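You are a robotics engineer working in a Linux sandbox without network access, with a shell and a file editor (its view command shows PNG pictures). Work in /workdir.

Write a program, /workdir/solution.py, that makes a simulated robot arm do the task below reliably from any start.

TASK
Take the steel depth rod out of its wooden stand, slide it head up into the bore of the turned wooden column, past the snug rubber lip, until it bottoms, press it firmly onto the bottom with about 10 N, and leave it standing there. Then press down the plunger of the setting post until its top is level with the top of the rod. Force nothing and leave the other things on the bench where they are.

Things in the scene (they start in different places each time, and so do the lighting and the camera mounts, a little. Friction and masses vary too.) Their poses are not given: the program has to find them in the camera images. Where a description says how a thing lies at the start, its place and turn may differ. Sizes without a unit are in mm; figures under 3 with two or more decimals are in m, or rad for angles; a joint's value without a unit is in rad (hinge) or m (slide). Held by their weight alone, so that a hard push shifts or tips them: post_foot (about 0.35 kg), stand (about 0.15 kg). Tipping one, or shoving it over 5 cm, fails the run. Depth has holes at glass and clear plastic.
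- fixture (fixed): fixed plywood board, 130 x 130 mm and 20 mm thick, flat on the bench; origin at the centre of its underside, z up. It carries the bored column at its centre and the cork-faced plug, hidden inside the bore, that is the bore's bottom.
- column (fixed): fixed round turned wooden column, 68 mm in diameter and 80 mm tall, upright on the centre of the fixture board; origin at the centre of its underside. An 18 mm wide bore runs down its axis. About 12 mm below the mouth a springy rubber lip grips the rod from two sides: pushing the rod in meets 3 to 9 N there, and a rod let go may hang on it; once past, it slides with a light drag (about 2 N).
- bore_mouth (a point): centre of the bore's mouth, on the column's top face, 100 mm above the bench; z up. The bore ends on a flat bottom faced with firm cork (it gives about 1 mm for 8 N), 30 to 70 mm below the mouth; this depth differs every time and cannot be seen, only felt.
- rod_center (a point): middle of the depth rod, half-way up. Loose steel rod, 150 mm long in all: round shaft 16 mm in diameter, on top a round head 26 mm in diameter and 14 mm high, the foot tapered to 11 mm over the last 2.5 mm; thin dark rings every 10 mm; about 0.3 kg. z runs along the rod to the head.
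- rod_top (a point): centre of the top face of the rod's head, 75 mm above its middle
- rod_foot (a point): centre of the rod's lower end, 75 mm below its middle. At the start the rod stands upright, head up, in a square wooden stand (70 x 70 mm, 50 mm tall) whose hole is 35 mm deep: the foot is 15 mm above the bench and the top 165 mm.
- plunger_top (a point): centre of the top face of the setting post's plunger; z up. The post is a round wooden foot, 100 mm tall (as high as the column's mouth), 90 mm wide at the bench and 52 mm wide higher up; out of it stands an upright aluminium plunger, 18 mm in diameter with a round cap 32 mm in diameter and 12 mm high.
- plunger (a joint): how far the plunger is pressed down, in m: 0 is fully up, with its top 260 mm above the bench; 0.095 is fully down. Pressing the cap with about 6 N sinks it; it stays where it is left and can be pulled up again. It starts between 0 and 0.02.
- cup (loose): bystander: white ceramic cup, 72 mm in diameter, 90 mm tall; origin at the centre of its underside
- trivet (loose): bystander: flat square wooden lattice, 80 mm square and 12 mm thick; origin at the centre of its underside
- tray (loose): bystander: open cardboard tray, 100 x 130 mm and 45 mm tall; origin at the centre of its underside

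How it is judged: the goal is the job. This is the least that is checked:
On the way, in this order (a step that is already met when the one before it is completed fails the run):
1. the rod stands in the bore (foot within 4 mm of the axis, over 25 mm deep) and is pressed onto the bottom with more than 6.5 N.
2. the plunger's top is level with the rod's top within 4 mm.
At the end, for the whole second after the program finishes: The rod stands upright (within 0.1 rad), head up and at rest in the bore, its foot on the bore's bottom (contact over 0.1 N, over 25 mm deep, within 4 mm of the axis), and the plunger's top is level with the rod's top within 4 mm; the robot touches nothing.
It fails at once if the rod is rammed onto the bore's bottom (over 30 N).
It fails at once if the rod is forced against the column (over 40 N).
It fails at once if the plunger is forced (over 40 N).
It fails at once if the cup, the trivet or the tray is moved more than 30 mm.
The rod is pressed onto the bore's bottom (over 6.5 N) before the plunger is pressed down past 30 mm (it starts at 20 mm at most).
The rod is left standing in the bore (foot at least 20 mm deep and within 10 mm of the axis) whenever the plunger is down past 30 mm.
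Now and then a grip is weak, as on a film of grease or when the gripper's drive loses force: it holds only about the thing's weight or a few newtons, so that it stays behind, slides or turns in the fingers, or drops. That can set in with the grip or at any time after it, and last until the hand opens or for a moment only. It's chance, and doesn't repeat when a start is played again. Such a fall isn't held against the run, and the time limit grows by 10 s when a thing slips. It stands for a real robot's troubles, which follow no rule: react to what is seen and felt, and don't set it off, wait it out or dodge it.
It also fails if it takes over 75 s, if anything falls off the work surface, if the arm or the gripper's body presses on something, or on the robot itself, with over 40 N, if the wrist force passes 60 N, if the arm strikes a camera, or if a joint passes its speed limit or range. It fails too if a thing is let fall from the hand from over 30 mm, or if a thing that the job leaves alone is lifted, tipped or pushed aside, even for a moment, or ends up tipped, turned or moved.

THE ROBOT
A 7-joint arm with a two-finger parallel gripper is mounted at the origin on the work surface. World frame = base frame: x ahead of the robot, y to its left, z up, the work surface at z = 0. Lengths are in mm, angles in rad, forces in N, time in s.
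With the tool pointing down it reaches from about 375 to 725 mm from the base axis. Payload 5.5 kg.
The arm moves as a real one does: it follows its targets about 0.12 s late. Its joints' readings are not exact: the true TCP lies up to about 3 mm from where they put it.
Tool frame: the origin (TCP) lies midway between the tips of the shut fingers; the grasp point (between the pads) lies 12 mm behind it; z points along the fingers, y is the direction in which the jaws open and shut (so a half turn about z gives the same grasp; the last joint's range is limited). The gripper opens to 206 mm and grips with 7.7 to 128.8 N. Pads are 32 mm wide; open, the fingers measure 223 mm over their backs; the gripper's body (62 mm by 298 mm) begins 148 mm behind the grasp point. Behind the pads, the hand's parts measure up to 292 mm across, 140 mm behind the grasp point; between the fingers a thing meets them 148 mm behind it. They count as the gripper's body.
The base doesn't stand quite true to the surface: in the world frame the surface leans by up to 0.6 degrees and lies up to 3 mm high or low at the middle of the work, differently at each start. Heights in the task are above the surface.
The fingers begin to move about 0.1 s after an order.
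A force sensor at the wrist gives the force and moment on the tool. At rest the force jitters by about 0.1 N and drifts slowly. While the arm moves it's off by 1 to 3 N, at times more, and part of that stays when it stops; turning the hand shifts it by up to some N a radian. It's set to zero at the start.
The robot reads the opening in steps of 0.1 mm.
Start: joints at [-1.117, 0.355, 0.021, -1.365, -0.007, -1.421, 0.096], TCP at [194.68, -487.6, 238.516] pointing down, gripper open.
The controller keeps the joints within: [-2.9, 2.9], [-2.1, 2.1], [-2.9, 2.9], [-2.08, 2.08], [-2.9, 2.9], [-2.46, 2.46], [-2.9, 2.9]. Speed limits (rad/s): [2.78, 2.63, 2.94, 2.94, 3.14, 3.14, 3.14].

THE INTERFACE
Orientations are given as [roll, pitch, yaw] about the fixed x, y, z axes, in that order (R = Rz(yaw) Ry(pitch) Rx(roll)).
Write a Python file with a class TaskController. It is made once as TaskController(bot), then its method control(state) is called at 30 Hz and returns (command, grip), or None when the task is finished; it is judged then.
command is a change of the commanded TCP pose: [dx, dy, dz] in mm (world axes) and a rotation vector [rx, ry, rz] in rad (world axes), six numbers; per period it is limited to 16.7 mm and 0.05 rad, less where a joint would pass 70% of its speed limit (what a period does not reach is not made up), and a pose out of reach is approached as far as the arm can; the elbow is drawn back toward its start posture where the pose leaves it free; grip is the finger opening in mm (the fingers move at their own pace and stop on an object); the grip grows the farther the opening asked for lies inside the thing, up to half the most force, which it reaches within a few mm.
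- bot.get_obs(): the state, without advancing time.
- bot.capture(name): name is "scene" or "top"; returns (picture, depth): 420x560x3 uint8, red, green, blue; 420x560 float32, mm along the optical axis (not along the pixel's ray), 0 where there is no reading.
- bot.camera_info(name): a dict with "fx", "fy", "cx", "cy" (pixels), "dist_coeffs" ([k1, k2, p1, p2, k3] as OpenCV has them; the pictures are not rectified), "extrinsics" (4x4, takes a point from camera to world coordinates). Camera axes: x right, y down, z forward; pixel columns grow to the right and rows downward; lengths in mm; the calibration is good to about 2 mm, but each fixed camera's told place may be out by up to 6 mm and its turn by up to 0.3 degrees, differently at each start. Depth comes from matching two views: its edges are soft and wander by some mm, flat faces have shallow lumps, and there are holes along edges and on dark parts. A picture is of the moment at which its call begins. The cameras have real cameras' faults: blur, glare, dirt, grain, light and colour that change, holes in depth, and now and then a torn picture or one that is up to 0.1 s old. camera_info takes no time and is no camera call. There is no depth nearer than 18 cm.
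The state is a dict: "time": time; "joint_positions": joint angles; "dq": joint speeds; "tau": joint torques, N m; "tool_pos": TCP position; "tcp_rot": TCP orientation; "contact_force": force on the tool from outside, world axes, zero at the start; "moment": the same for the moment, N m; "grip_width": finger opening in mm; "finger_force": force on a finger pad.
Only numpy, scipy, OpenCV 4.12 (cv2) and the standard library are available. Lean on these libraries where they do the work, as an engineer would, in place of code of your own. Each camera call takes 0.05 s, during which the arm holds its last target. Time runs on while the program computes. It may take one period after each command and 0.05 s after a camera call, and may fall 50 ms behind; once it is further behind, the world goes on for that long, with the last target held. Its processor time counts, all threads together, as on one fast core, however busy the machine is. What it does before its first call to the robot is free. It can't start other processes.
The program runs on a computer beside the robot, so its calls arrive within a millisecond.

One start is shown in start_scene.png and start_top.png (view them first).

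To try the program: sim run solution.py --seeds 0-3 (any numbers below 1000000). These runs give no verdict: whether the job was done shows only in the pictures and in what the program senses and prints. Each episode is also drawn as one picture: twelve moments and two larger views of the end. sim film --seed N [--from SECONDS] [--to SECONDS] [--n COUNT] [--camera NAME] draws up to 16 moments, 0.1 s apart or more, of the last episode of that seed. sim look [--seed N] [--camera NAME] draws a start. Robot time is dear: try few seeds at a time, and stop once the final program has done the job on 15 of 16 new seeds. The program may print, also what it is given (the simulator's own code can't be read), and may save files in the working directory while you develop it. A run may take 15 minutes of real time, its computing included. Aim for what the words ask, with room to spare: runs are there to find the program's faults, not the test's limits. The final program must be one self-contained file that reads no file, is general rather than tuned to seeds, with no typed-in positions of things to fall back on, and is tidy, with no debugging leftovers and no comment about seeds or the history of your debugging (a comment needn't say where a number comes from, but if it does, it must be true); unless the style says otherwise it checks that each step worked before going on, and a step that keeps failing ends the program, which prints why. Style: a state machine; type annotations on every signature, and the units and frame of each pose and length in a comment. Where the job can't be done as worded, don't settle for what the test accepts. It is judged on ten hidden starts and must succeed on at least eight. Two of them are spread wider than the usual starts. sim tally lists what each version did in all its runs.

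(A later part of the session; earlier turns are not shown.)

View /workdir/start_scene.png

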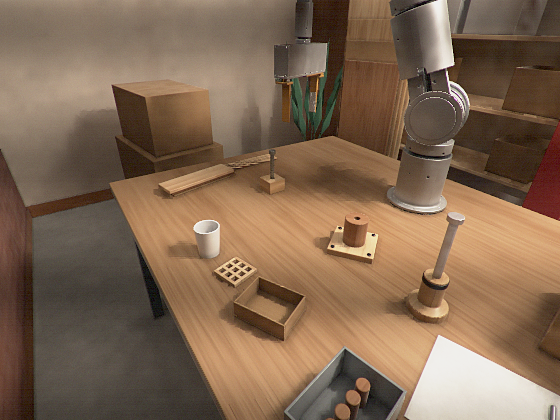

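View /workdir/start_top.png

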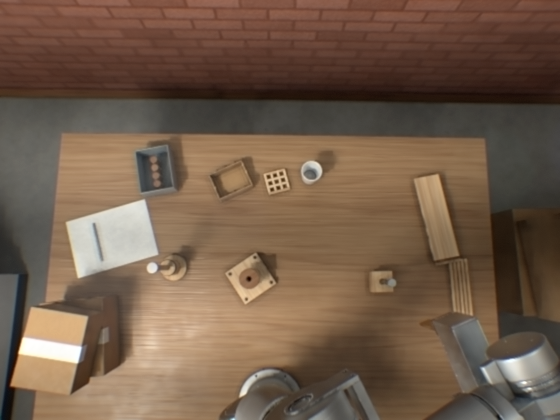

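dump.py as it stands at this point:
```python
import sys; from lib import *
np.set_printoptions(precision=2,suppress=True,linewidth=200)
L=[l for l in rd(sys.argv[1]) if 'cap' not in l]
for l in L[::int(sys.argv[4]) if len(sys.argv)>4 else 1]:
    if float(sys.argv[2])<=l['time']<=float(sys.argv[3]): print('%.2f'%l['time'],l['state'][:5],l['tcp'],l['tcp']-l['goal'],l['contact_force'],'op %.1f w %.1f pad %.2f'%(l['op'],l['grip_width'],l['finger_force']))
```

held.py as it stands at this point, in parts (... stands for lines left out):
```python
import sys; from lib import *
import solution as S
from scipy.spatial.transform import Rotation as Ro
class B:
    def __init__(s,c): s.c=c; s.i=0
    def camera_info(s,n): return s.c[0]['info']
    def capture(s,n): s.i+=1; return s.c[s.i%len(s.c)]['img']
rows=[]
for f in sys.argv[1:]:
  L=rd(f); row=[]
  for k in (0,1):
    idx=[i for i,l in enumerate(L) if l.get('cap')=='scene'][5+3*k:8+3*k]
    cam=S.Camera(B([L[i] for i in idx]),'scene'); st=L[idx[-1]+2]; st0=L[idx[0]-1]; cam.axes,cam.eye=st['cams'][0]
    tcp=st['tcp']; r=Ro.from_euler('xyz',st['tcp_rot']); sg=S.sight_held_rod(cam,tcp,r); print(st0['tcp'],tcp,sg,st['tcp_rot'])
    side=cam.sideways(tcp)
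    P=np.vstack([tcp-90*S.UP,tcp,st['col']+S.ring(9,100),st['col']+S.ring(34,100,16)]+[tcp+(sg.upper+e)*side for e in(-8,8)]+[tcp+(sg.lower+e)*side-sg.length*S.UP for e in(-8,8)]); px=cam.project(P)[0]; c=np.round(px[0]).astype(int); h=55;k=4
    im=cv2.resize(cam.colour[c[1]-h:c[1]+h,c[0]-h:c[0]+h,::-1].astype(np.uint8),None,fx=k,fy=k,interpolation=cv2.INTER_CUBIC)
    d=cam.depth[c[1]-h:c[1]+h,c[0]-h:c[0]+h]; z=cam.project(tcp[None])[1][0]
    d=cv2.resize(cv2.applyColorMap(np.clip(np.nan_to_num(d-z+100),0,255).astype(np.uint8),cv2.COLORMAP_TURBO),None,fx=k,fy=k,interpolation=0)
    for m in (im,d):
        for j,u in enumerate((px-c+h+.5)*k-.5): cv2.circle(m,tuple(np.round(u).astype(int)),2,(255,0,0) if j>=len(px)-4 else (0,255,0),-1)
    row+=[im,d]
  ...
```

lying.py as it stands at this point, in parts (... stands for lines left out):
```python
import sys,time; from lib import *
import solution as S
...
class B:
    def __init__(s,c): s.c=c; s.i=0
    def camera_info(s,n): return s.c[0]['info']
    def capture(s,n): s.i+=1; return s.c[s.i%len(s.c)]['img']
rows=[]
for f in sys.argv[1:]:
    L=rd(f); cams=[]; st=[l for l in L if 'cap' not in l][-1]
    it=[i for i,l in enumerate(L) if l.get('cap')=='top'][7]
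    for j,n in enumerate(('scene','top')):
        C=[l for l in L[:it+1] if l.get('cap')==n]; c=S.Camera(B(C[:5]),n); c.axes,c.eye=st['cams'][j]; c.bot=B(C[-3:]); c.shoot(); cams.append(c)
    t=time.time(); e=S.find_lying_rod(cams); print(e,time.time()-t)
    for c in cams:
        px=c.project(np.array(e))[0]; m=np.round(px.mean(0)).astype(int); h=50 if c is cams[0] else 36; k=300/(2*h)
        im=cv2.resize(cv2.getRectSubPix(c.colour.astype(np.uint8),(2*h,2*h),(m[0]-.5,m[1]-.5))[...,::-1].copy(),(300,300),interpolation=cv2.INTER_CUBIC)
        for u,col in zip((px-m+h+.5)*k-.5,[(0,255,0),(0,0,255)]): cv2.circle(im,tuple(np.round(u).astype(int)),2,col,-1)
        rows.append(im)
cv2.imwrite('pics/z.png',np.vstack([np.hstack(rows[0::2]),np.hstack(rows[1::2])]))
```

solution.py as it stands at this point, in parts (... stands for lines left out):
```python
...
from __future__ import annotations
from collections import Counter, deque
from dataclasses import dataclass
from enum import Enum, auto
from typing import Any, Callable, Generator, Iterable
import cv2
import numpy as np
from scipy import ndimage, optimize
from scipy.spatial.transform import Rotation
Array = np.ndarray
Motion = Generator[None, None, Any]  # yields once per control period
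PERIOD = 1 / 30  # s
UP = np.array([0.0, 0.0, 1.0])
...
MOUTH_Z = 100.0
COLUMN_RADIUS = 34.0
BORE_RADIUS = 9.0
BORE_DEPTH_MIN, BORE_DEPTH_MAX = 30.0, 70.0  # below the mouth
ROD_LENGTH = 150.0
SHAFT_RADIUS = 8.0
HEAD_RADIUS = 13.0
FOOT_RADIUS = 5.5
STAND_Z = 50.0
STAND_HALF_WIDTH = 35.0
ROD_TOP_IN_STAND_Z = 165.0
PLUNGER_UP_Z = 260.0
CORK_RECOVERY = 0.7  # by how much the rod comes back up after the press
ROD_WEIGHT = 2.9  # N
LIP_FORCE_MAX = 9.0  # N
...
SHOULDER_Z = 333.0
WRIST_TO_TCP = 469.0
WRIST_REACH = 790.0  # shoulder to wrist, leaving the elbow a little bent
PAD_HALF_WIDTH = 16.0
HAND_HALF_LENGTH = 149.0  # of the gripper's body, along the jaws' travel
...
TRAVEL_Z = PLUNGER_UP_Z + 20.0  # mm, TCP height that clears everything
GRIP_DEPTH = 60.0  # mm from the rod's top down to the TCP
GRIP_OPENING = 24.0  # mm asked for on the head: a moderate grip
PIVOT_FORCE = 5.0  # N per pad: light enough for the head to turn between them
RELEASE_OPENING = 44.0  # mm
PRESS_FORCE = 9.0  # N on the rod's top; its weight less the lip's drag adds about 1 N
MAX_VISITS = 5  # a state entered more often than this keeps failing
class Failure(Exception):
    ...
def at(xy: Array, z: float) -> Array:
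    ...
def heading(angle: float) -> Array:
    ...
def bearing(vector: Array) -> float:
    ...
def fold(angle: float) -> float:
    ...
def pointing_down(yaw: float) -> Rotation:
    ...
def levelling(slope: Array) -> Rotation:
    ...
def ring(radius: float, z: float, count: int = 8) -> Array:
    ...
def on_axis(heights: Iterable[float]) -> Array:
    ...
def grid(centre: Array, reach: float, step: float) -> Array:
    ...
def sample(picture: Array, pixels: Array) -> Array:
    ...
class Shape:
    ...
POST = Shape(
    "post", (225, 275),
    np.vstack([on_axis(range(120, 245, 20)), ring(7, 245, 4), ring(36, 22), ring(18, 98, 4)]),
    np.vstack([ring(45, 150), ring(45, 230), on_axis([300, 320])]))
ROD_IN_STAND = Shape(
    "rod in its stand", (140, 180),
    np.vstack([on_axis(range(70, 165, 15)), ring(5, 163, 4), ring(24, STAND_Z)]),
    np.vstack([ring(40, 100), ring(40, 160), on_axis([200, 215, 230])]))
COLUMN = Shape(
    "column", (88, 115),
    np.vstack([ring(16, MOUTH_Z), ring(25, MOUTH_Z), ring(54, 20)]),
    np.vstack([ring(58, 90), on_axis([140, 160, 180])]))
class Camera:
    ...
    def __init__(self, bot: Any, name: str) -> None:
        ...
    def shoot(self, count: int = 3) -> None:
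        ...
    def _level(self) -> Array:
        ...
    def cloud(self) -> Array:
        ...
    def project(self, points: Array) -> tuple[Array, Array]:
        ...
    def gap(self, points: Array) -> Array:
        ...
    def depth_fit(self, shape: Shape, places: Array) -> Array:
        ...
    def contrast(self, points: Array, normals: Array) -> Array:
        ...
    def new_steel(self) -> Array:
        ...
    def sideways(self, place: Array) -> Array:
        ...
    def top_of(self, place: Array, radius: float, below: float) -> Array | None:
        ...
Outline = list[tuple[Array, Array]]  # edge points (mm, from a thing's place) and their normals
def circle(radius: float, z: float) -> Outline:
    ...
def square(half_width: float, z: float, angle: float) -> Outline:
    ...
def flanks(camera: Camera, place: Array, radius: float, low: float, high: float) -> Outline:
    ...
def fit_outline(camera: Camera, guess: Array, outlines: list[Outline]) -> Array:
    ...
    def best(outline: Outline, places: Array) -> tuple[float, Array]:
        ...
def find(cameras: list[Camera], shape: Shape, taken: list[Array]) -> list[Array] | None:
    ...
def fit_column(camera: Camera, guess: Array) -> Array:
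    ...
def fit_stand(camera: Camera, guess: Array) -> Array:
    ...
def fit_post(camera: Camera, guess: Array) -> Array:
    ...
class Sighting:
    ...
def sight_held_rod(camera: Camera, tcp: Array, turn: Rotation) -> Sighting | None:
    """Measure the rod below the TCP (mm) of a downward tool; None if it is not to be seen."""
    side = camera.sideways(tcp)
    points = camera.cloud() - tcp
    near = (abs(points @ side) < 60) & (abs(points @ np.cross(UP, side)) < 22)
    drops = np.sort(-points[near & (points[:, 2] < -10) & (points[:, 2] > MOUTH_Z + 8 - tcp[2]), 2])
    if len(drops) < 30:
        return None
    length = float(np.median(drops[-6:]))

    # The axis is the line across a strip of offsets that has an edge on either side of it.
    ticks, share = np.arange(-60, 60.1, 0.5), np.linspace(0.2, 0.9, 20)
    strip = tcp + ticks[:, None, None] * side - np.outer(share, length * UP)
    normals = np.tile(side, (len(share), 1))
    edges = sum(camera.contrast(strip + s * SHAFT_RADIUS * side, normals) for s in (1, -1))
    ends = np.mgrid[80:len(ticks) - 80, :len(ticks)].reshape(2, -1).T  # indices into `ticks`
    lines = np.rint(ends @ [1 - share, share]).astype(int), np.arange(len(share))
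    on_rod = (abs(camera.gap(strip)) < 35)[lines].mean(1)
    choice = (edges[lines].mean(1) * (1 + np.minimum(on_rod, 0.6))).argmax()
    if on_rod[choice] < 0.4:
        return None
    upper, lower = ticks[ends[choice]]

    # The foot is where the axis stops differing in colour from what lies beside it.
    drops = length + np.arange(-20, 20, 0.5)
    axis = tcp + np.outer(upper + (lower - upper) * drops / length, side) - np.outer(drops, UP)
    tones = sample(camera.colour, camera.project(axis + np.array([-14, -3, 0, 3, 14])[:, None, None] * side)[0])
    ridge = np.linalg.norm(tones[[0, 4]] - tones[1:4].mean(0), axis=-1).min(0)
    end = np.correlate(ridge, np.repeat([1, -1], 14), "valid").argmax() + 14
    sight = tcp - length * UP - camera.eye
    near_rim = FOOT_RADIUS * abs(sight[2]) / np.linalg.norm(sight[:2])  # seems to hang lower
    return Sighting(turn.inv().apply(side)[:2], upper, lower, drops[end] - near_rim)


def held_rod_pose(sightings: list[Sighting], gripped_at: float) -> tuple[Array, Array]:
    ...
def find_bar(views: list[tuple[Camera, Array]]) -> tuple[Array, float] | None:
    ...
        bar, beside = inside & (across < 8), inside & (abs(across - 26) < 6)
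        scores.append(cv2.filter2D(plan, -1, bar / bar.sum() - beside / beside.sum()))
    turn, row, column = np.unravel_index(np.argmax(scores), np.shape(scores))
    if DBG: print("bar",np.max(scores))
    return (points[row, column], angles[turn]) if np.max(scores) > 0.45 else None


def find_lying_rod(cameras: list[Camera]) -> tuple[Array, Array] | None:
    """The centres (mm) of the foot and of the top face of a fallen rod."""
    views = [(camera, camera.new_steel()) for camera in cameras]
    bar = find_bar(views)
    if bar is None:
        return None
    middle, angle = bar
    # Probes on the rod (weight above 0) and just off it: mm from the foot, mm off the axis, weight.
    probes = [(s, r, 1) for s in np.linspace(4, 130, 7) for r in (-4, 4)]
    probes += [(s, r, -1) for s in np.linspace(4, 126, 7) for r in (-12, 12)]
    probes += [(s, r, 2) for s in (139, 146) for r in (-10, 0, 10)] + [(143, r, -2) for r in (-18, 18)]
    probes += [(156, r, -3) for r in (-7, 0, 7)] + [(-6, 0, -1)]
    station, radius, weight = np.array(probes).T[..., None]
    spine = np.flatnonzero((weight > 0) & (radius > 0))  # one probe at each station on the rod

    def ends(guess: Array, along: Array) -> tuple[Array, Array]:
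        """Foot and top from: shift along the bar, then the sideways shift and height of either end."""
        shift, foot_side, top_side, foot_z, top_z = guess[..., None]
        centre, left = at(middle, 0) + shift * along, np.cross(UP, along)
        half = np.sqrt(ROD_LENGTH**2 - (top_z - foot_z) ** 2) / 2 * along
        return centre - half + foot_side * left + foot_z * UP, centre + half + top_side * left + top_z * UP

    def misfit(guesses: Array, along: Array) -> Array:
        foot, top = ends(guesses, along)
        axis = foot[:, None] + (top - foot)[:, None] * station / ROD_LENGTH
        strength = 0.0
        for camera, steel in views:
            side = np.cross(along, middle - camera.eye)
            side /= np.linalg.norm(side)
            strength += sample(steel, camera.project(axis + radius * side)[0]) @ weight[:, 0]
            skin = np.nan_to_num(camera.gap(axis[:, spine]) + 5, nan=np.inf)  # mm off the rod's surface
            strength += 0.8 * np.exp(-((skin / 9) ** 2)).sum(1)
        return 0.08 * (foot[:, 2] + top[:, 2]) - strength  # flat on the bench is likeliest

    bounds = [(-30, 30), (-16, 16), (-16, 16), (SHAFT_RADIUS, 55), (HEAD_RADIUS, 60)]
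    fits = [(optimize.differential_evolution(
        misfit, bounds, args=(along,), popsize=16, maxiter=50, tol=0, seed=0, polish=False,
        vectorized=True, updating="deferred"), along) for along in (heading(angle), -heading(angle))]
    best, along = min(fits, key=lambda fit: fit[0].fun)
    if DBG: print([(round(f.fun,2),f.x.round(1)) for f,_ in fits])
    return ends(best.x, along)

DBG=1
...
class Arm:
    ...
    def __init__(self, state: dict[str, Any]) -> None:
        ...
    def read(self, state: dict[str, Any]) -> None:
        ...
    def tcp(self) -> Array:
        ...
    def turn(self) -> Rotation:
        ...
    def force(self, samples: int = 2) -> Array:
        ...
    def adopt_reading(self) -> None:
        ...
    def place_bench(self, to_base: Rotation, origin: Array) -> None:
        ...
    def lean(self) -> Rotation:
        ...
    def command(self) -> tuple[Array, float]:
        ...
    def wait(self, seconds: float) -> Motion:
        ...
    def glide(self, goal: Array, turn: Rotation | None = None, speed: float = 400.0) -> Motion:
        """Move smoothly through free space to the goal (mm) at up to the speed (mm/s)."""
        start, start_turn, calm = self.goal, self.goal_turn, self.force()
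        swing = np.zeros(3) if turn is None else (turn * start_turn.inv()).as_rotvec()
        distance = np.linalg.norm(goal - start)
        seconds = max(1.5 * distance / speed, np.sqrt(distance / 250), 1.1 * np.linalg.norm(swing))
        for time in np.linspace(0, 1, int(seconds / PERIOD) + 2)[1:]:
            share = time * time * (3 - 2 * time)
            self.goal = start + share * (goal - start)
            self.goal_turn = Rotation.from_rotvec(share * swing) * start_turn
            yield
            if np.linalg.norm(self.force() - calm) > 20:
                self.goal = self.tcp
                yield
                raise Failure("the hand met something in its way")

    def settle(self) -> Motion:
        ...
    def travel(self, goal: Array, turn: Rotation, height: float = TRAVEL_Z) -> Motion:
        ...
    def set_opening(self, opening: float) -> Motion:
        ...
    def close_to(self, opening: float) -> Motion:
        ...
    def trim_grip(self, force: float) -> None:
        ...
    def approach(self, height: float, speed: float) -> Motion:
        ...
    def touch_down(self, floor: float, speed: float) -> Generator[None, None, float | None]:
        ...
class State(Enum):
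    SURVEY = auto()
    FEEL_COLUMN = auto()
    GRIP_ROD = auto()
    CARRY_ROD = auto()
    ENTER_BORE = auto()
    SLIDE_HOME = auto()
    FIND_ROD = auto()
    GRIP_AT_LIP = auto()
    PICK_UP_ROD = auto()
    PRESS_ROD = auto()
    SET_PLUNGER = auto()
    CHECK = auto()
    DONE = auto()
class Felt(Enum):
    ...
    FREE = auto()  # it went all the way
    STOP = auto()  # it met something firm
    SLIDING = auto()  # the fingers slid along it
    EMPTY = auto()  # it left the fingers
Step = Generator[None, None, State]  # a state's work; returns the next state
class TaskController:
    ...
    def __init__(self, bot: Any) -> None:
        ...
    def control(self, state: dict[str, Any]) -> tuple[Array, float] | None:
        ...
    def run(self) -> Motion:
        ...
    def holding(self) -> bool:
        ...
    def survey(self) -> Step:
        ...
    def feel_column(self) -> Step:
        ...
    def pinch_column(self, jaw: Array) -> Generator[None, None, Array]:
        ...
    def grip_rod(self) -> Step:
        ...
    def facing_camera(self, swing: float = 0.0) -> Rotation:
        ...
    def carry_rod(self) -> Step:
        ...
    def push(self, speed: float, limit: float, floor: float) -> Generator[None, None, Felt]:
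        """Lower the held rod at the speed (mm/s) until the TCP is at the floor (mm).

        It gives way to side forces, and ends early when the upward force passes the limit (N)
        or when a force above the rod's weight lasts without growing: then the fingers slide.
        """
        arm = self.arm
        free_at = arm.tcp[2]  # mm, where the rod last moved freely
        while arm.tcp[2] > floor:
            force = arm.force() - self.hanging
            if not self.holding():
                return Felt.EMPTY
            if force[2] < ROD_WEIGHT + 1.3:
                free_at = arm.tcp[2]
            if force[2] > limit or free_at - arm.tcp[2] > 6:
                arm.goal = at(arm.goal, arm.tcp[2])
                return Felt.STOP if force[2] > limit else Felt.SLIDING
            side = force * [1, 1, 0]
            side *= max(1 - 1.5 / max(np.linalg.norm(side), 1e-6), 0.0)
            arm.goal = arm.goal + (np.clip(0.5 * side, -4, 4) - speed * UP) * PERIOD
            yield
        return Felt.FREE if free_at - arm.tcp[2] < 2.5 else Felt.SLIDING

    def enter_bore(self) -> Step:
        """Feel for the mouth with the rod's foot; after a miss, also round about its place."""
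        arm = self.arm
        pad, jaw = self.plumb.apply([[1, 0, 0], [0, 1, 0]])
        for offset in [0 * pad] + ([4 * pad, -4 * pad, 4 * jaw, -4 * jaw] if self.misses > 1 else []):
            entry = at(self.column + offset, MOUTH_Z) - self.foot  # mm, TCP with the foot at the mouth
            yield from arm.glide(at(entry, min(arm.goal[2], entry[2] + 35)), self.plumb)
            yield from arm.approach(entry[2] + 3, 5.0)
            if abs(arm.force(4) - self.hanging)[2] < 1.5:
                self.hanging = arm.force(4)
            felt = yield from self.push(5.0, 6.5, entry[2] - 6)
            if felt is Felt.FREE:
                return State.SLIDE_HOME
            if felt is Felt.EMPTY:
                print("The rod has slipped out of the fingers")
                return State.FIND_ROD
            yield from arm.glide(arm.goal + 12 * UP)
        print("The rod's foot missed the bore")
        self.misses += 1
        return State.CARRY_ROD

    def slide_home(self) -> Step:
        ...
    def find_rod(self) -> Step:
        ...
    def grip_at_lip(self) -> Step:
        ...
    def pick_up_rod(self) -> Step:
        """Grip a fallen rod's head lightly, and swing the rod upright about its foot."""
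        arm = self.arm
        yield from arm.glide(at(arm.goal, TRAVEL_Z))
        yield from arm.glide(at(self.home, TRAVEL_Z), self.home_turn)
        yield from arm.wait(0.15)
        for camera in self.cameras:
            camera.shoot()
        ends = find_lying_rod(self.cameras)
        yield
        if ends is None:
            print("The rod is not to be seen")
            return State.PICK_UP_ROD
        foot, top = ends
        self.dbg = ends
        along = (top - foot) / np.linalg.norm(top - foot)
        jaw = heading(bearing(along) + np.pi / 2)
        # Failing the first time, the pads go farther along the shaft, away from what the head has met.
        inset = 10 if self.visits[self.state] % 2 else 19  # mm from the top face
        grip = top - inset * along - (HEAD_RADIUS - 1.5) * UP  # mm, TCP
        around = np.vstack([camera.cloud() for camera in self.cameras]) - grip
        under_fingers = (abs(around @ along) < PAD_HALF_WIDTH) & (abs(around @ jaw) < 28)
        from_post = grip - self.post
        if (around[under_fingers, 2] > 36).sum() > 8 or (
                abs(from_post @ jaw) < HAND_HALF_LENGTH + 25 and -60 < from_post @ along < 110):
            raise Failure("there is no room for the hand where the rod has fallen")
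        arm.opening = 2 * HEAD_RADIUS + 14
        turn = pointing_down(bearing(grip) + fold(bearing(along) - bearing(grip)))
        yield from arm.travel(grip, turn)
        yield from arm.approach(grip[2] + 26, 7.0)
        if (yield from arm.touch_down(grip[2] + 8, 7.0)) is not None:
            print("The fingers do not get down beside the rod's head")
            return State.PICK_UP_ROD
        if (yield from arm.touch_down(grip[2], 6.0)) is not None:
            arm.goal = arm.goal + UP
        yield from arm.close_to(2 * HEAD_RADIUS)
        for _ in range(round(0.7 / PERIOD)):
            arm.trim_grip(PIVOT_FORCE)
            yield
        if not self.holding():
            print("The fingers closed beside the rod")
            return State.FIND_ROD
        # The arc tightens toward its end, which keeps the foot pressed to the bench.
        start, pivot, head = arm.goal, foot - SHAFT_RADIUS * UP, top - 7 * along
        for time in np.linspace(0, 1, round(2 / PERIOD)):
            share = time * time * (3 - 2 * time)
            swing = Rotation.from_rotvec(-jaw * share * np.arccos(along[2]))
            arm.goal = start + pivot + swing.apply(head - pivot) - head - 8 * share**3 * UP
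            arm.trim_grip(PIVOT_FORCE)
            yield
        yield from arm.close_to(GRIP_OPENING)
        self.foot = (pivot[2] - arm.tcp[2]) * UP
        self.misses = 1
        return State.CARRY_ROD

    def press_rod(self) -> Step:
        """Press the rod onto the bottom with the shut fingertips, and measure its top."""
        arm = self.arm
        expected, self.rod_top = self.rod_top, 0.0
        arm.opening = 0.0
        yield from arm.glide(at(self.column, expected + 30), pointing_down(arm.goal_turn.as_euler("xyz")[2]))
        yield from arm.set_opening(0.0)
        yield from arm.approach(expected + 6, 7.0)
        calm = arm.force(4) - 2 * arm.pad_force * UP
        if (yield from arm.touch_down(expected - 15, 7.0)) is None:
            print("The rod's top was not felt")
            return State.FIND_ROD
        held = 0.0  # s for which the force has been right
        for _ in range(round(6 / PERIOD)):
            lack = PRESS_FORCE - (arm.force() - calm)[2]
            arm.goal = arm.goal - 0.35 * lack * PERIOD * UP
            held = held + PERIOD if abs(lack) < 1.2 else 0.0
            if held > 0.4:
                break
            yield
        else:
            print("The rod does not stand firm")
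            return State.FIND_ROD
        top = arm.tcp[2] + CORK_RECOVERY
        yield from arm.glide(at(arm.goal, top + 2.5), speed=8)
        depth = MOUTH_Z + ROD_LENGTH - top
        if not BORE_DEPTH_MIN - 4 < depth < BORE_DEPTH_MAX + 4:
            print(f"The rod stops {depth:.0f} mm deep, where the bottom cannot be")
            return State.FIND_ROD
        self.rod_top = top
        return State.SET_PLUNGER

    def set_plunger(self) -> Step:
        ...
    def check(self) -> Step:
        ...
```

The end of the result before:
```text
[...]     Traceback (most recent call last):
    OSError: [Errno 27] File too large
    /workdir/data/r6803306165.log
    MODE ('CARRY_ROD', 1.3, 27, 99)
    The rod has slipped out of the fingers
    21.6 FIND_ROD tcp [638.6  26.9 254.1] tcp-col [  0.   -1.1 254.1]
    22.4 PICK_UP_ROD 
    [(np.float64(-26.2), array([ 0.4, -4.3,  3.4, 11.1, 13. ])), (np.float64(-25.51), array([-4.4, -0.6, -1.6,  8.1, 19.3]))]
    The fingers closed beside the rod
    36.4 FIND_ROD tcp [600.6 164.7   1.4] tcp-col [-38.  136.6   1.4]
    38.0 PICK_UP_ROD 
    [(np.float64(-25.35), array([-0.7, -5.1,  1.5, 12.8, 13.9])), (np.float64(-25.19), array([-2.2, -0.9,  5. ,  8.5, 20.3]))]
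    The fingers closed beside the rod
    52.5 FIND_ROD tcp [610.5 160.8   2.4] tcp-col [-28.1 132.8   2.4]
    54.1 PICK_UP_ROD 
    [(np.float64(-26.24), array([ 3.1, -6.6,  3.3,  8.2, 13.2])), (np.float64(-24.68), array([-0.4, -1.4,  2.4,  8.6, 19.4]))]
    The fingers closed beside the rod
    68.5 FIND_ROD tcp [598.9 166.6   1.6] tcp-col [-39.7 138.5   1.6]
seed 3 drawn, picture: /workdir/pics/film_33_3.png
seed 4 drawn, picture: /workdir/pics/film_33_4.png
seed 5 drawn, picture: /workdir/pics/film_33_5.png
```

```bash
cd /workdir; python3 lying.py data/r6802959747.log data/r6803098188.log data/r6803306165.log; python3 dump.py data/r6802959747.log 36 39.5 4;  python3 dump.py data/r6803098188.log 33 36.6 4; python3 dump.py data/r6803098188.log 41 44 5;python3 dump.py data/r6803306165.log 34.5 36.5 5; mv pics/z.png pics/z2.png; python3 - <<'E'
s=open('held.py').read().replace("for k in (0,1):","for k in (2,3):").replace("h=55;k=4","h=73;k=3").replace("tcp-90*S.UP,tcp,","tcp-70*S.UP,tcp,")
open('held2.py','w').write(s)
E
python3 held2.py data/r6802959747.log data/r6803098188.log
```

View /workdir/pics/z2.png

View /workdir/pics/z.png

```text
bar 1.155042
[(np.float64(-33.62), array([-5.9, -8.1,  0.2, 34.1, 13.2])), (np.float64(-40.04), array([ 6.7,  0.8,  8. ,  8.1, 38.7]))]
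(array([484.8, 240.7,   8.1]), array([492. ,  93.9,  38.7])) 0.576117753982544
bar 0.7838766
[(np.float64(-24.75), array([-5.9, -3. , -2.9, 10.6, 26.7])), (np.float64(-17.62), array([ 1.4,  3.9,  3.6, 33.6, 13.8]))]
(array([ 541. , -217.8,   10.6]), array([566.8, -70.9,  26.7])) 0.6048171520233154
bar 0.9558166
[(np.float64(-26.2), array([ 0.4, -4.3,  3.4, 11.1, 13. ])), (np.float64(-25.51), array([-4.4, -0.6, -1.6,  8.1, 19.3]))]
(array([719.5,  90.7,  11.1]), array([592.3, 170.5,  13. ])) 0.6044089794158936
36.08 PICK_ [491.87 103.36  25.54] [ 0.39 -0.31  0.52] [-1.01 -1.13 -0.28] op 26.0 w 28.4 pad 0.00
36.21 PICK_ [491.79 103.34  25.46] [ 0.31 -0.34  0.44] [-1.46 -1.19 -0.02] op 26.0 w 26.2 pad 0.08
36.34 PICK_ [491.8  103.34  25.42] [ 0.32 -0.33  0.4 ] [-1.86 -1.13  0.15] op 26.0 w 26.0 pad 0.30
36.48 PICK_ [491.87 103.35  25.43] [ 0.39 -0.32  0.41] [-1.65 -1.14  0.37] op 25.9 w 26.0 pad 0.37
36.61 PICK_ [491.94 103.36  25.43] [ 0.46 -0.31  0.41] [-1.88 -1.19  0.28] op 25.8 w 25.9 pad 1.16
36.74 PICK_ [491.99 103.36  25.43] [ 0.51 -0.31  0.41] [-1.73 -1.49  0.2 ] op 25.7 w 25.9 pad 2.42
36.88 PICK_ [492.03 103.38  25.42] [ 0.55 -0.29  0.41] [-1.96 -1.49  0.44] op 25.7 w 25.9 pad 3.51
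37.01 PICK_ [492.08 103.39  25.42] [ 0.6  -0.28  0.4 ] [-2.05 -1.57  0.5 ] op 25.7 w 25.9 pad 4.22
37.14 PICK_ [492.14 103.41  25.43] [ 0.68 -0.64 -1.02] [-1.77 -1.69  0.1 ] op 25.7 w 25.7 pad 4.63
37.27 PICK_ [492.27 103.74  25.91] [ 0.9  -2.1  -6.49] [-0.6  -1.3  -1.86] op 25.7 w 25.7 pad 4.91
37.41 PICK_ [489.71 104.67  29.06] [ -1.49  -4.71 -13.1 ] [-0.78 -1.34 -3.09] op 25.7 w 25.7 pad 4.97
37.54 PICK_ [489.87 108.7   39.67] [ -1.05  -6.44 -14.99] [-1.12 -1.57 -2.24] op 25.7 w 25.7 pad 4.92
37.67 PICK_ [490.64 115.47  54.11] [  0.13  -8.08 -14.65] [-0.9  -1.66 -1.77] op 25.7 w 25.7 pad 4.97
37.81 PICK_ [490.69 123.05  68.99] [  0.73 -11.73 -14.17] [-1.21 -1.07 -1.76] op 25.7 w 25.7 pad 4.99
37.94 PICK_ [490.61 131.84  83.65] [  1.33 -16.83 -13.  ] [-1.13 -1.73 -2.31] op 25.7 w 25.7 pad 4.98
38.08 PICK_ [490.   146.36  97.04] [  1.49 -18.33 -11.12] [-0.49 -1.76 -1.84] op 25.7 w 25.7 pad 4.97
38.21 PICK_ [489.07 163.79 108.44] [  1.41 -18.18  -8.53] [-0.38 -1.54 -1.87] op 25.7 w 25.7 pad 4.97
38.34 PICK_ [488.13 181.23 117.24] [  1.31 -18.21  -5.54] [-1.66 -0.83 -2.54] op 25.7 w 25.7 pad 4.93
38.48 PICK_ [487.65 199.   124.52] [  1.64 -16.92  -1.25] [-0.95 -1.16 -1.73] op 25.7 w 25.7 pad 4.87
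38.61 PICK_ [487.42 215.85 129.17] [  2.11 -14.45   2.62] [-1.14 -1.78 -0.06] op 25.7 w 25.7 pad 4.85
38.74 PICK_ [486.15 229.99 128.59] [  1.39 -11.59   2.59] [-1.6  -1.55 -0.4 ] op 25.7 w 25.7 pad 4.92
38.88 PICK_ [484.97 240.87 126.61] [ 0.57 -8.02  1.53] [-1.89 -1.82  1.34] op 25.7 w 25.7 pad 4.99
39.01 PICK_ [484.5  248.05 125.38] [ 0.22 -3.45  0.73] [-1.45 -2.59  2.89] op 25.7 w 25.7 pad 5.02
39.14 PICK_ [484.32 250.95 124.94] [ 0.04 -0.54  0.29] [-0.81 -2.48  2.79] op 24.0 w 25.7 pad 5.02
39.27 PICK_ [484.29 251.05 124.93] [ 0.01 -0.45  0.28] [-0.95 -2.49  3.41] op 24.0 w 25.0 pad 43.52
39.41 CARRY [484.29 251.04 124.93] [ 0.01 -0.45 -0.49] [-0.75 -2.33  3.38] op 24.0 w 25.0 pad 43.84
33.10 PICK_ [566.78 -81.1   20.82] [ 1.71 -0.43  0.05] [3.84 1.08 0.4 ] op 26.0 w 31.8 pad 0.23
33.23 PICK_ [566.87 -81.14  21.06] [ 1.81 -0.47  0.3 ] [4.25 1.09 0.31] op 26.0 w 27.2 pad 0.09
33.37 PICK_ [565.9  -81.07  21.25] [ 0.83 -0.4   0.49] [ 3.84  1.39 -0.2 ] op 26.0 w 26.0 pad 0.08
33.50 PICK_ [565.72 -81.07  21.51] [ 0.65 -0.4   0.75] [ 3.53  1.36 -0.9 ] op 26.0 w 26.0 pad 0.37
33.63 PICK_ [565.66 -81.07  21.7 ] [ 0.59 -0.4   0.94] [ 3.81  1.31 -0.72] op 25.9 w 26.0 pad 0.61
33.77 PICK_ [565.59 -81.04  21.43] [ 0.52 -0.36  0.67] [4.33 1.72 1.34] op 25.8 w 25.9 pad 1.56
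33.90 PICK_ [565.58 -81.03  21.34] [ 0.51 -0.35  0.58] [4.75 1.84 2.08] op 25.7 w 25.9 pad 2.75
34.03 PICK_ [565.5  -81.03  21.31] [ 0.43 -0.35  0.55] [4.54 2.05 2.36] op 25.7 w 25.9 pad 3.70
34.17 PICK_ [565.43 -81.03  21.28] [ 0.36 -0.36  0.52] [5.13 2.07 2.61] op 25.7 w 25.9 pad 4.32
34.30 PICK_ [565.28 -81.03  21.29] [ 0.29  0.11 -2.2 ] [4.79 1.6  1.79] op 25.7 w 25.7 pad 4.64
34.43 PICK_ [563.4  -81.23  21.94] [-1.3   1.51 -9.18] [ 3.66  1.2  -2.42] op 25.7 w 25.7 pad 4.82
34.57 PICK_ [561.82 -81.25  26.78] [ -2.31   4.73 -15.91] [ 3.32  1.1  -2.87] op 25.7 w 25.7 pad 4.93
34.70 PICK_ [563.19 -82.9   40.24] [  0.03   8.65 -16.83] [ 3.73  1.81 -1.98] op 25.7 w 25.7 pad 4.99
34.83 PICK_ [563.65 -89.7   56.88] [  1.97  10.26 -16.09] [ 3.27  2.11 -2.37] op 25.7 w 25.7 pad 5.03
34.97 PICK_ [562.14 -99.82  73.31] [  2.48  11.63 -15.7 ] [ 4.22  0.69 -2.39] op 25.7 w 25.7 pad 4.97
35.10 PICK_ [ 559.86 -112.33   89.26] [  2.72  13.51 -14.54] [ 4.02  1.52 -1.72] op 25.7 w 25.7 pad 4.93
35.23 PICK_ [ 557.25 -127.19  104.12] [  3.04  15.31 -12.12] [ 3.98  1.24 -1.84] op 25.7 w 25.7 pad 4.94
35.37 PICK_ [ 554.21 -144.08  116.63] [ 3.16 16.37 -8.93] [ 3.18  1.35 -2.35] op 25.7 w 25.7 pad 4.96
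35.50 PICK_ [ 550.89 -162.05  125.94] [ 2.99 16.4  -5.6 ] [ 3.93  1.62 -1.53] op 25.7 w 25.7 pad 4.98
35.63 PICK_ [ 548.01 -179.17  132.08] [ 3.07 16.07 -2.38] [ 3.98  1.64 -2.25] op 25.7 w 25.7 pad 4.99
35.77 PICK_ [ 545.75 -195.55  136.86] [ 3.32 14.04  1.78] [ 3.99  1.85 -2.18] op 25.7 w 25.7 pad 4.99
35.90 PICK_ [ 543.58 -209.86  138.47] [ 3.06 10.61  4.05] [ 4.3   1.06 -1.49] op 25.7 w 25.7 pad 5.00
36.03 PICK_ [ 541.06 -220.22  135.99] [1.69 6.77 2.43] [ 4.37  0.96 -2.93] op 25.7 w 25.7 pad 5.00
36.17 PICK_ [ 539.41 -226.28  133.72] [0.32 2.26 0.42] [ 4.06  0.51 -3.36] op 24.5 w 25.7 pad 5.00
36.30 PICK_ [ 539.18 -227.74  133.25] [ 0.08  0.8  -0.06] [ 4.09  1.59 -2.6 ] op 24.0 w 25.4 pad 23.76
36.43 PICK_ [ 539.4  -227.58  133.24] [ 0.3   0.96 -0.07] [ 4.06  1.87 -2.88] op 24.0 w 25.0 pad 44.60
36.57 CARRY [ 539.43 -227.89  133.28] [ 0.33  0.65 -3.08] [ 4.1   1.84 -2.83] op 24.0 w 25.0 pad 44.66
41.02 ENTER [649.31 -75.23 251.77] [ 4.13 -1.67 -1.23] [-1.77 -2.25 -2.36] op 24.0 w 25.0 pad 44.71
41.18 ENTER [641.08 -76.39 248.48] [-4.1  -2.84  6.29] [-4.76 -0.23 -2.63] op 24.0 w 25.0 pad 44.76
41.35 ENTER [640.22 -74.9  243.49] [-4.96 -1.34  9.24] [ 2.13 -1.82 -2.65] op 24.0 w 25.0 pad 44.68
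41.52 ENTER [647.4  -73.46 237.4 ] [2.22 0.09 6.67] [ 2.26 -0.4  -2.5 ] op 24.0 w 25.0 pad 44.67
41.68 ENTER [644.84 -73.66 230.29] [-0.34 -0.11  1.12] [ 0.59 -0.78 -2.38] op 24.0 w 25.0 pad 44.68
41.85 ENTER [645.34 -74.22 227.98] [ 0.16 -0.67 -0.34] [ 1.34 -0.89 -2.4 ] op 24.0 w 25.0 pad 44.68
42.02 ENTER [645.28 -74.12 225.95] [ 0.11 -0.57 -1.53] [ 0.98 -0.93 -2.66] op 24.0 w 25.0 pad 44.68
42.18 ENTER [645.22 -74.07 226.22] [ 0.04 -0.52 -0.43] [ 0.82 -1.29 -2.69] op 24.0 w 25.0 pad 44.69
42.35 ENTER [645.44 -74.12 226.75] [ 0.27 -0.57  0.93] [ 0.87 -1.56 -2.22] op 24.0 w 25.0 pad 44.69
42.52 ENTER [645.5  -74.08 226.08] [ 0.32 -0.53  1.09] [ 1.04 -1.58 -2.16] op 24.0 w 25.0 pad 44.69
42.68 ENTER [645.49 -74.04 225.21] [ 0.32 -0.49  1.06] [ 0.94 -1.94 -1.92] op 24.0 w 25.0 pad 44.69
42.85 ENTER [645.51 -74.04 224.43] [ 0.34 -0.49  1.11] [ 1.34 -1.79 -2.03] op 24.0 w 25.0 pad 44.70
43.02 ENTER [645.5  -74.03 223.6 ] [ 0.33 -0.48  1.12] [ 1.13 -1.78 -2.21] op 24.0 w 25.0 pad 44.70
43.18 ENTER [645.51 -74.02 222.77] [ 0.33 -0.47  1.12] [ 1.03 -1.82 -2.34] op 24.0 w 25.0 pad 44.70
43.35 ENTER [645.5  -74.02 221.93] [ 0.33 -0.46  1.11] [ 0.79 -1.63 -2.63] op 24.0 w 25.0 pad 44.70
43.52 ENTER [645.56 -74.05 221.16] [ 0.39 -0.49  1.18] [ 0.74 -1.56 -0.39] op 24.0 w 25.0 pad 44.70
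43.68 ENTER [645.8  -74.17 220.67] [ 0.63 -0.62  1.52] [ 0.78 -1.5   2.96] op 24.0 w 25.0 pad 44.70
43.85 ENTER [645.97 -74.2  220.35] [ 0.79 -0.65 -7.36] [ 0.67 -1.93  2.07] op 24.0 w 25.0 pad 44.73
34.52 PICK_ [601.51 165.     5.4 ] [ 0.76 -0.17  1.57] [-0.49 -0.79  0.  ] op 40.0 w 40.0 pad 0.00
34.69 PICK_ [601.66 165.05   4.47] [ 0.91 -0.12  1.64] [-0.41 -0.74 -0.02] op 40.0 w 40.0 pad 0.00
34.86 PICK_ [601.82 165.11   3.55] [ 1.07 -0.06  1.72] [-0.76 -0.68 -0.07] op 40.0 w 40.0 pad 0.00
35.02 PICK_ [601.94 165.14   2.61] [ 1.19 -0.03  1.37] [-0.46 -0.83 -0.  ] op 37.7 w 40.0 pad 0.00
35.19 PICK_ [601.04 164.85   1.69] [ 0.29 -0.32  0.45] [-0.5  -0.85 -0.18] op 31.8 w 37.5 pad 0.00
35.36 PICK_ [600.82 164.76   1.64] [ 0.07 -0.41  0.41] [-0.47 -0.87 -0.11] op 26.0 w 31.8 pad 0.00
35.52 PICK_ [600.59 164.68   1.52] [-0.17 -0.49  0.29] [-0.47 -0.8  -0.11] op 26.0 w 26.6 pad 0.00
35.69 PICK_ [600.33 164.6    1.35] [-0.42 -0.57  0.11] [-0.74 -0.68 -0.07] op 26.0 w 26.0 pad 0.00
35.86 PICK_ [600.12 164.53   1.22] [-0.63 -0.64 -0.01] [-0.54 -0.64 -0.34] op 25.9 w 26.0 pad 0.00
36.02 PICK_ [599.92 164.45   1.11] [-0.83 -0.72 -0.12] [-0.43 -0.56 -0.28] op 25.8 w 25.9 pad 0.01
36.19 PICK_ [599.75 164.4    1.02] [-1.   -0.77 -0.21] [-0.11 -0.53 -0.12] op 25.6 w 25.7 pad 0.11
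36.36 PICK_ [600.24 164.57   1.24] [-0.51 -0.6   0.  ] [-0.51 -0.49  0.19] op 25.5 w 25.6 pad 0.00
[522.48259398  50.12371767 253.52966691] [524.53420942  53.690588   252.61924388] Sighting(side=array([0.0671761 , 0.99773171]), upper=np.float64(1.0), lower=np.float64(5.0), length=np.float64(150.1518632591546)) [ 3.13796173 -0.01062742  0.68742859]
[526.82811331  53.26400376 252.84668074] [525.1876589   52.0014876  253.19493574] Sighting(side=array([9.99967076e-01, 1.00396867e-05]), upper=np.float64(2.0), lower=np.float64(54.5), length=np.float64(126.12271542633921)) [-3.13127648 -0.00811434 -0.81392491]
[648.05147329 -77.02299724 254.03368039] [647.71667473 -75.2190876  252.97058452] Sighting(side=array([0.06927606, 0.99758228]), upper=np.float64(2.5), lower=np.float64(1.0), length=np.float64(123.77043250524777)) [-3.13628311  0.00316341  0.94367358]
[647.6025975  -75.17403306 253.53430654] [647.39729367 -74.30926919 251.6200221 ] Sighting(side=array([0.99996455, 0.00345021]), upper=np.float64(4.5), lower=np.float64(-9.0), length=np.float64(124.01941665016125)) [ 3.13707021  0.00769604 -0.55534227]
```

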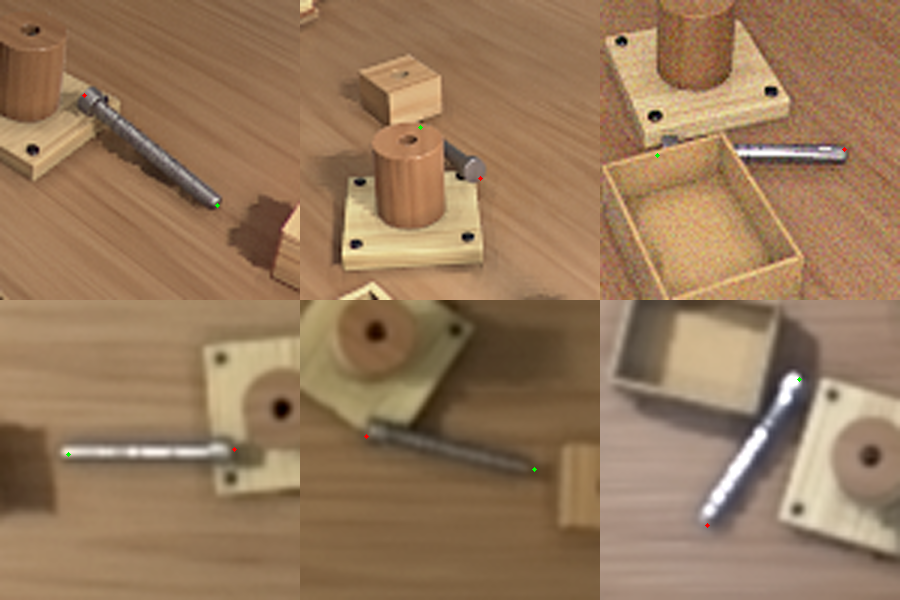

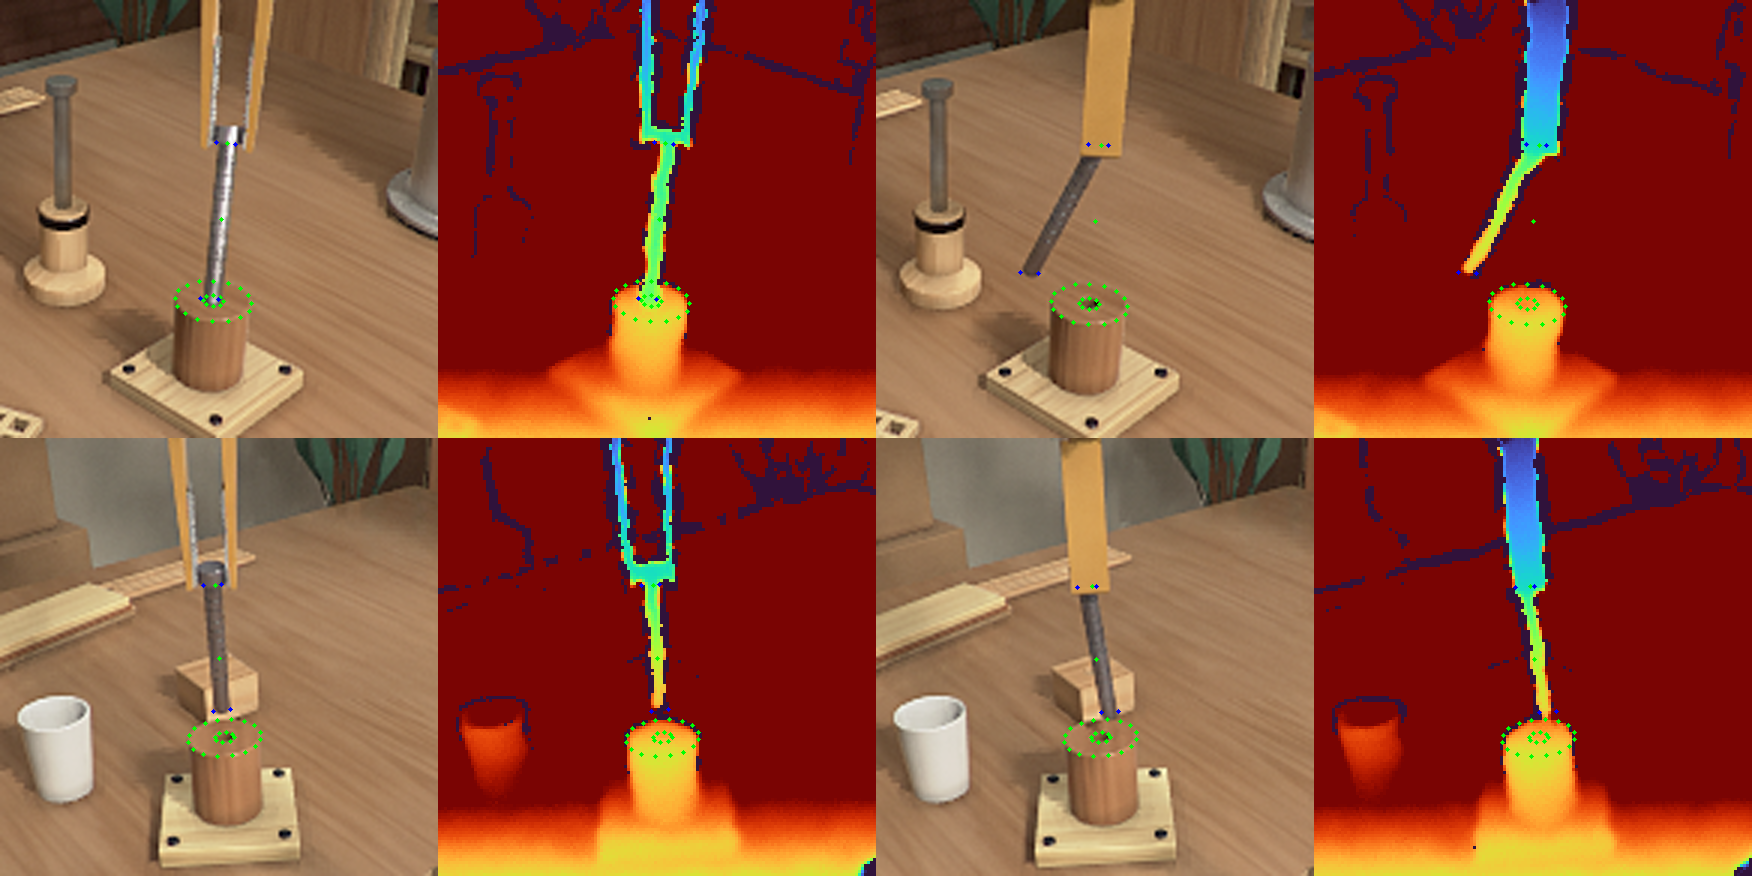

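```bash
cd /workdir; python3 - <<'E'
s=open('solution.py').read()
s=s.replace('''    return Sighting(turn.inv().apply(side)[:2], upper, lower, drops[end] - near_rim)
''','''    lower = upper + (lower - upper) * drops[end] / length
    length = drops[end] - near_rim
    side = turn.inv().apply(side)
    return Sighting(side[:2], upper, lower - side[2] * length, length)
''')
s=s.replace('''def find_lying_rod(cameras: list[Camera]) -> tuple[Array, Array] | None:
    """The centres (mm) of the foot and of the top face of a fallen rod."""''','''def find_lying_rod(cameras: list[Camera]) -> list[tuple[Array, Array]]:
    """The centres (mm) of a fallen rod's foot and top face, both ways round, the likelier first."""''').replace('''    if bar is None:
        return None''','''    if bar is None:
        return []''')
a=s.index("            strength += sample(steel"); b=s.index("        return 0.08")
s=s[:a]+'''            points = axis + radius * side
            gap = np.nan_to_num(camera.gap(points), nan=20)
            in_view = gap > -35
            strength += ((sample(steel, camera.project(points)[0]) - 0.4) * in_view) @ weight[:, 0]
            strength += 0.8 * np.exp(-(((gap[:, spine] + 5) / 9) ** 2)).sum(1)  # depth on its skin
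'''+s[b:]
a=s.index("    best, along = min(fits"); b=s.index("DBG=1")
s=s[:a]+'''    if DBG: print([(round(f.fun,2),f.x.round(1)) for f,_ in fits])
    return [ends(fit.x, along) for fit, along in sorted(fits, key=lambda pair: pair[0].fun)]

'''+s[b:]
a=s.index("        ends = find_lying_rod"); b=s.index("    def press_rod")
s=s[:a]+'''        lies = find_lying_rod(self.cameras)
        yield
        self.dbg = lies
        for foot, top in lies:
            if (yield from self.grip_lying_head(foot, top)):
                yield from self.swing_upright(foot, top)
                return State.CARRY_ROD
            yield from arm.set_opening(2 * HEAD_RADIUS + 14)
        print("The fallen rod was not " + ("gripped" if lies else "found"))
        return State.PICK_UP_ROD

    def grip_lying_head(self, foot: Array, top: Array) -> Generator[None, None, bool]:
        """Close lightly on the head of a rod lying from foot to top (mm); return whether it is held."""
        arm = self.arm
        along = (top - foot) / np.linalg.norm(top - foot)
        jaw = heading(bearing(along) + np.pi / 2)
        points = np.vstack([camera.cloud() for camera in self.cameras])
        for inset in (10, 19):  # mm from the top face: the second keeps off what the head has met
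            grip = top - inset * along - (HEAD_RADIUS - 1.5) * UP  # mm, TCP
            around, from_post = points - grip, grip - self.post
            under_fingers = (abs(around @ along) < PAD_HALF_WIDTH) & (abs(around @ jaw) < 28)
            if (around[under_fingers, 2] > 36).sum() > 8 or (
                    abs(from_post @ jaw) < HAND_HALF_LENGTH + 25 and -60 < from_post @ along < 110):
                continue
            arm.opening = 2 * HEAD_RADIUS + 14
            if np.linalg.norm((arm.goal - grip)[:2]) > 15:
                yaw = bearing(grip) + fold(bearing(along) - bearing(grip))
                yield from arm.travel(grip, pointing_down(yaw))
            else:
                yield from arm.glide(at(grip, arm.goal[2]))
            yield from arm.approach(grip[2] + 26, 7.0)
            if (yield from arm.touch_down(grip[2] - 1, 7.0)) is not None:
                if arm.tcp[2] > grip[2] + 9:
                    yield from arm.glide(arm.goal + 12 * UP)
                    continue
                arm.goal = arm.goal + UP
            yield from arm.close_to(2 * HEAD_RADIUS - 0.2)
            for _ in range(round(0.5 / PERIOD)):
                arm.trim_grip(PIVOT_FORCE)
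                yield
            return arm.pad_force > 1
        raise Failure("there is no room for the hand where the rod has fallen")

    def swing_upright(self, foot: Array, top: Array) -> Motion:
        """Lead the lightly held head in an arc over the foot (mm), then grip it firmly."""
        arm = self.arm
        along = (top - foot) / np.linalg.norm(top - foot)
        hinge = heading(bearing(along) - np.pi / 2)
        start, pivot, head = arm.goal, foot - SHAFT_RADIUS * UP, top - 7 * along  # mm
        for time in np.linspace(0, 1, round(2 / PERIOD)):
            share = time * time * (3 - 2 * time)
            swing = Rotation.from_rotvec(hinge * share * np.arccos(along[2]))
            # The arc lies a little low, which keeps the foot pressed to the bench.
            arm.goal = start + pivot + swing.apply(head - pivot) - head - 16 * share * UP
            arm.trim_grip(PIVOT_FORCE)
            yield
        yield from arm.close_to(GRIP_OPENING)
        self.foot = (pivot[2] - arm.tcp[2]) * UP
        self.misses = 1

'''+s[b:]
s=s.replace("        while arm.tcp[2] > floor:\n            force = arm.force() - self.hanging\n","        while free_at > floor:\n            force = arm.force() - self.hanging\n").replace("        return Felt.FREE if free_at - arm.tcp[2] < 2.5 else Felt.SLIDING","        return Felt.FREE")
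s=s.replace('''            felt = yield from self.push(5.0, 6.5, entry[2] - 6)
''','''            felt = yield from self.push(5.0, 6.5, entry[2] - 2)
            if felt is Felt.FREE:  # from here on it may already be the lip that resists
                felt = yield from self.push(5.0, LIP_FORCE_MAX + 4, entry[2] - 6)
''')
s=s.replace("start, start_turn, calm = self.goal, self.goal_turn, self.force()","start, start_turn = self.goal, self.goal_turn").replace("if np.linalg.norm(self.force() - calm) > 20:\n                self.goal = self.tcp","if time * seconds > 0.25 and np.linalg.norm(self.force()) > 22:\n                self.goal = self.tcp")
open('solution.py','w').write(s)
d=open('devtail.py').read()
d=d.replace("img=r,","img=(r[0],r[1].astype(np.float16)),")
open('devtail.py','w').write(d)
d=open('lying.py').read().replace("e=S.find_lying_rod(cams)","e=S.find_lying_rod(cams)[0]").replace("return s.c[s.i%len(s.c)]['img']","i=s.c[s.i%len(s.c)]['img']; return i[0],i[1].astype(np.float32)")
open('lying.py','w').write(d)
E
python3 lying.py data/r6451889497.log data/r6451914544.log data/r6452183138.log data/r6663951254.log data/r6802959747.log data/r6803098188.log data/r6803306165.log
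```

View /workdir/pics/z.png

```text
bar 1.146972
[(np.float64(-28.34), array([-4.5, -1.4, -2.9,  8.1, 13.6])), (np.float64(-38.44), array([-15. ,  -2. ,   3.4,   8.1,  16.8]))]
(array([616.2, 198.6,   8.1]), array([684.4,  65.2,  16.8])) 0.7423999309539795
bar 1.3773644
[(np.float64(-31.15), array([ 7.6, -2.1,  0.4,  9.2, 13.1])), (np.float64(-41.85), array([-2.5, -2.6,  3.8,  8. , 17.7]))]
(array([432.5, 246.3,   8. ]), array([363.1, 113.5,  17.7])) 0.7488803863525391
bar 1.3606557
[(np.float64(-34.92), array([ 1.2, -1. , -1.2,  8.2, 13. ])), (np.float64(-30.79), array([-2.2,  1.2, -2.6,  9. , 13. ]))]
(array([ 509.8, -241.5,    8.2]), array([548.9, -96.8,  13. ])) 0.6996803283691406
bar 0.5714297
[(np.float64(-16.37), array([-4.2,  0.4, -0.2,  8.1, 20.6])), (np.float64(-13.37), array([-12. ,  -3.7,   1.2,  18.2,  17.2]))]
(array([ 534.3, -253.4,    8.1]), array([ 597.9, -118.2,   20.6])) 0.820807933807373
bar 1.155042
[(np.float64(-31.9), array([-5.2, -8.2, -4.6, 33.2, 13.1])), (np.float64(-40.6), array([ 8.6, -1.8,  8. ,  8.3, 38.3]))]
(array([482.2, 238.9,   8.3]), array([492. ,  91.9,  38.3])) 0.6986863613128662
bar 0.7838766
[(np.float64(-25.82), array([-5.1, -4.8, -3.8, 11.7, 26.3])), (np.float64(-19.57), array([ 1.4,  5.3,  2.2, 28.1, 13.1]))]
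(array([ 542.8, -217.3,   11.7]), array([567.8, -70.2,  26.3])) 0.691133975982666
bar 0.9558166
[(np.float64(-25.16), array([ 2. ,  5.7, -8.6, 10.1, 13. ])), (np.float64(-26.31), array([-3. , -1.7,  0.7,  8. , 13. ]))]
(array([591.2, 173.4,   8. ]), array([715.3,  89.3,  13. ])) 0.7257044315338135
```

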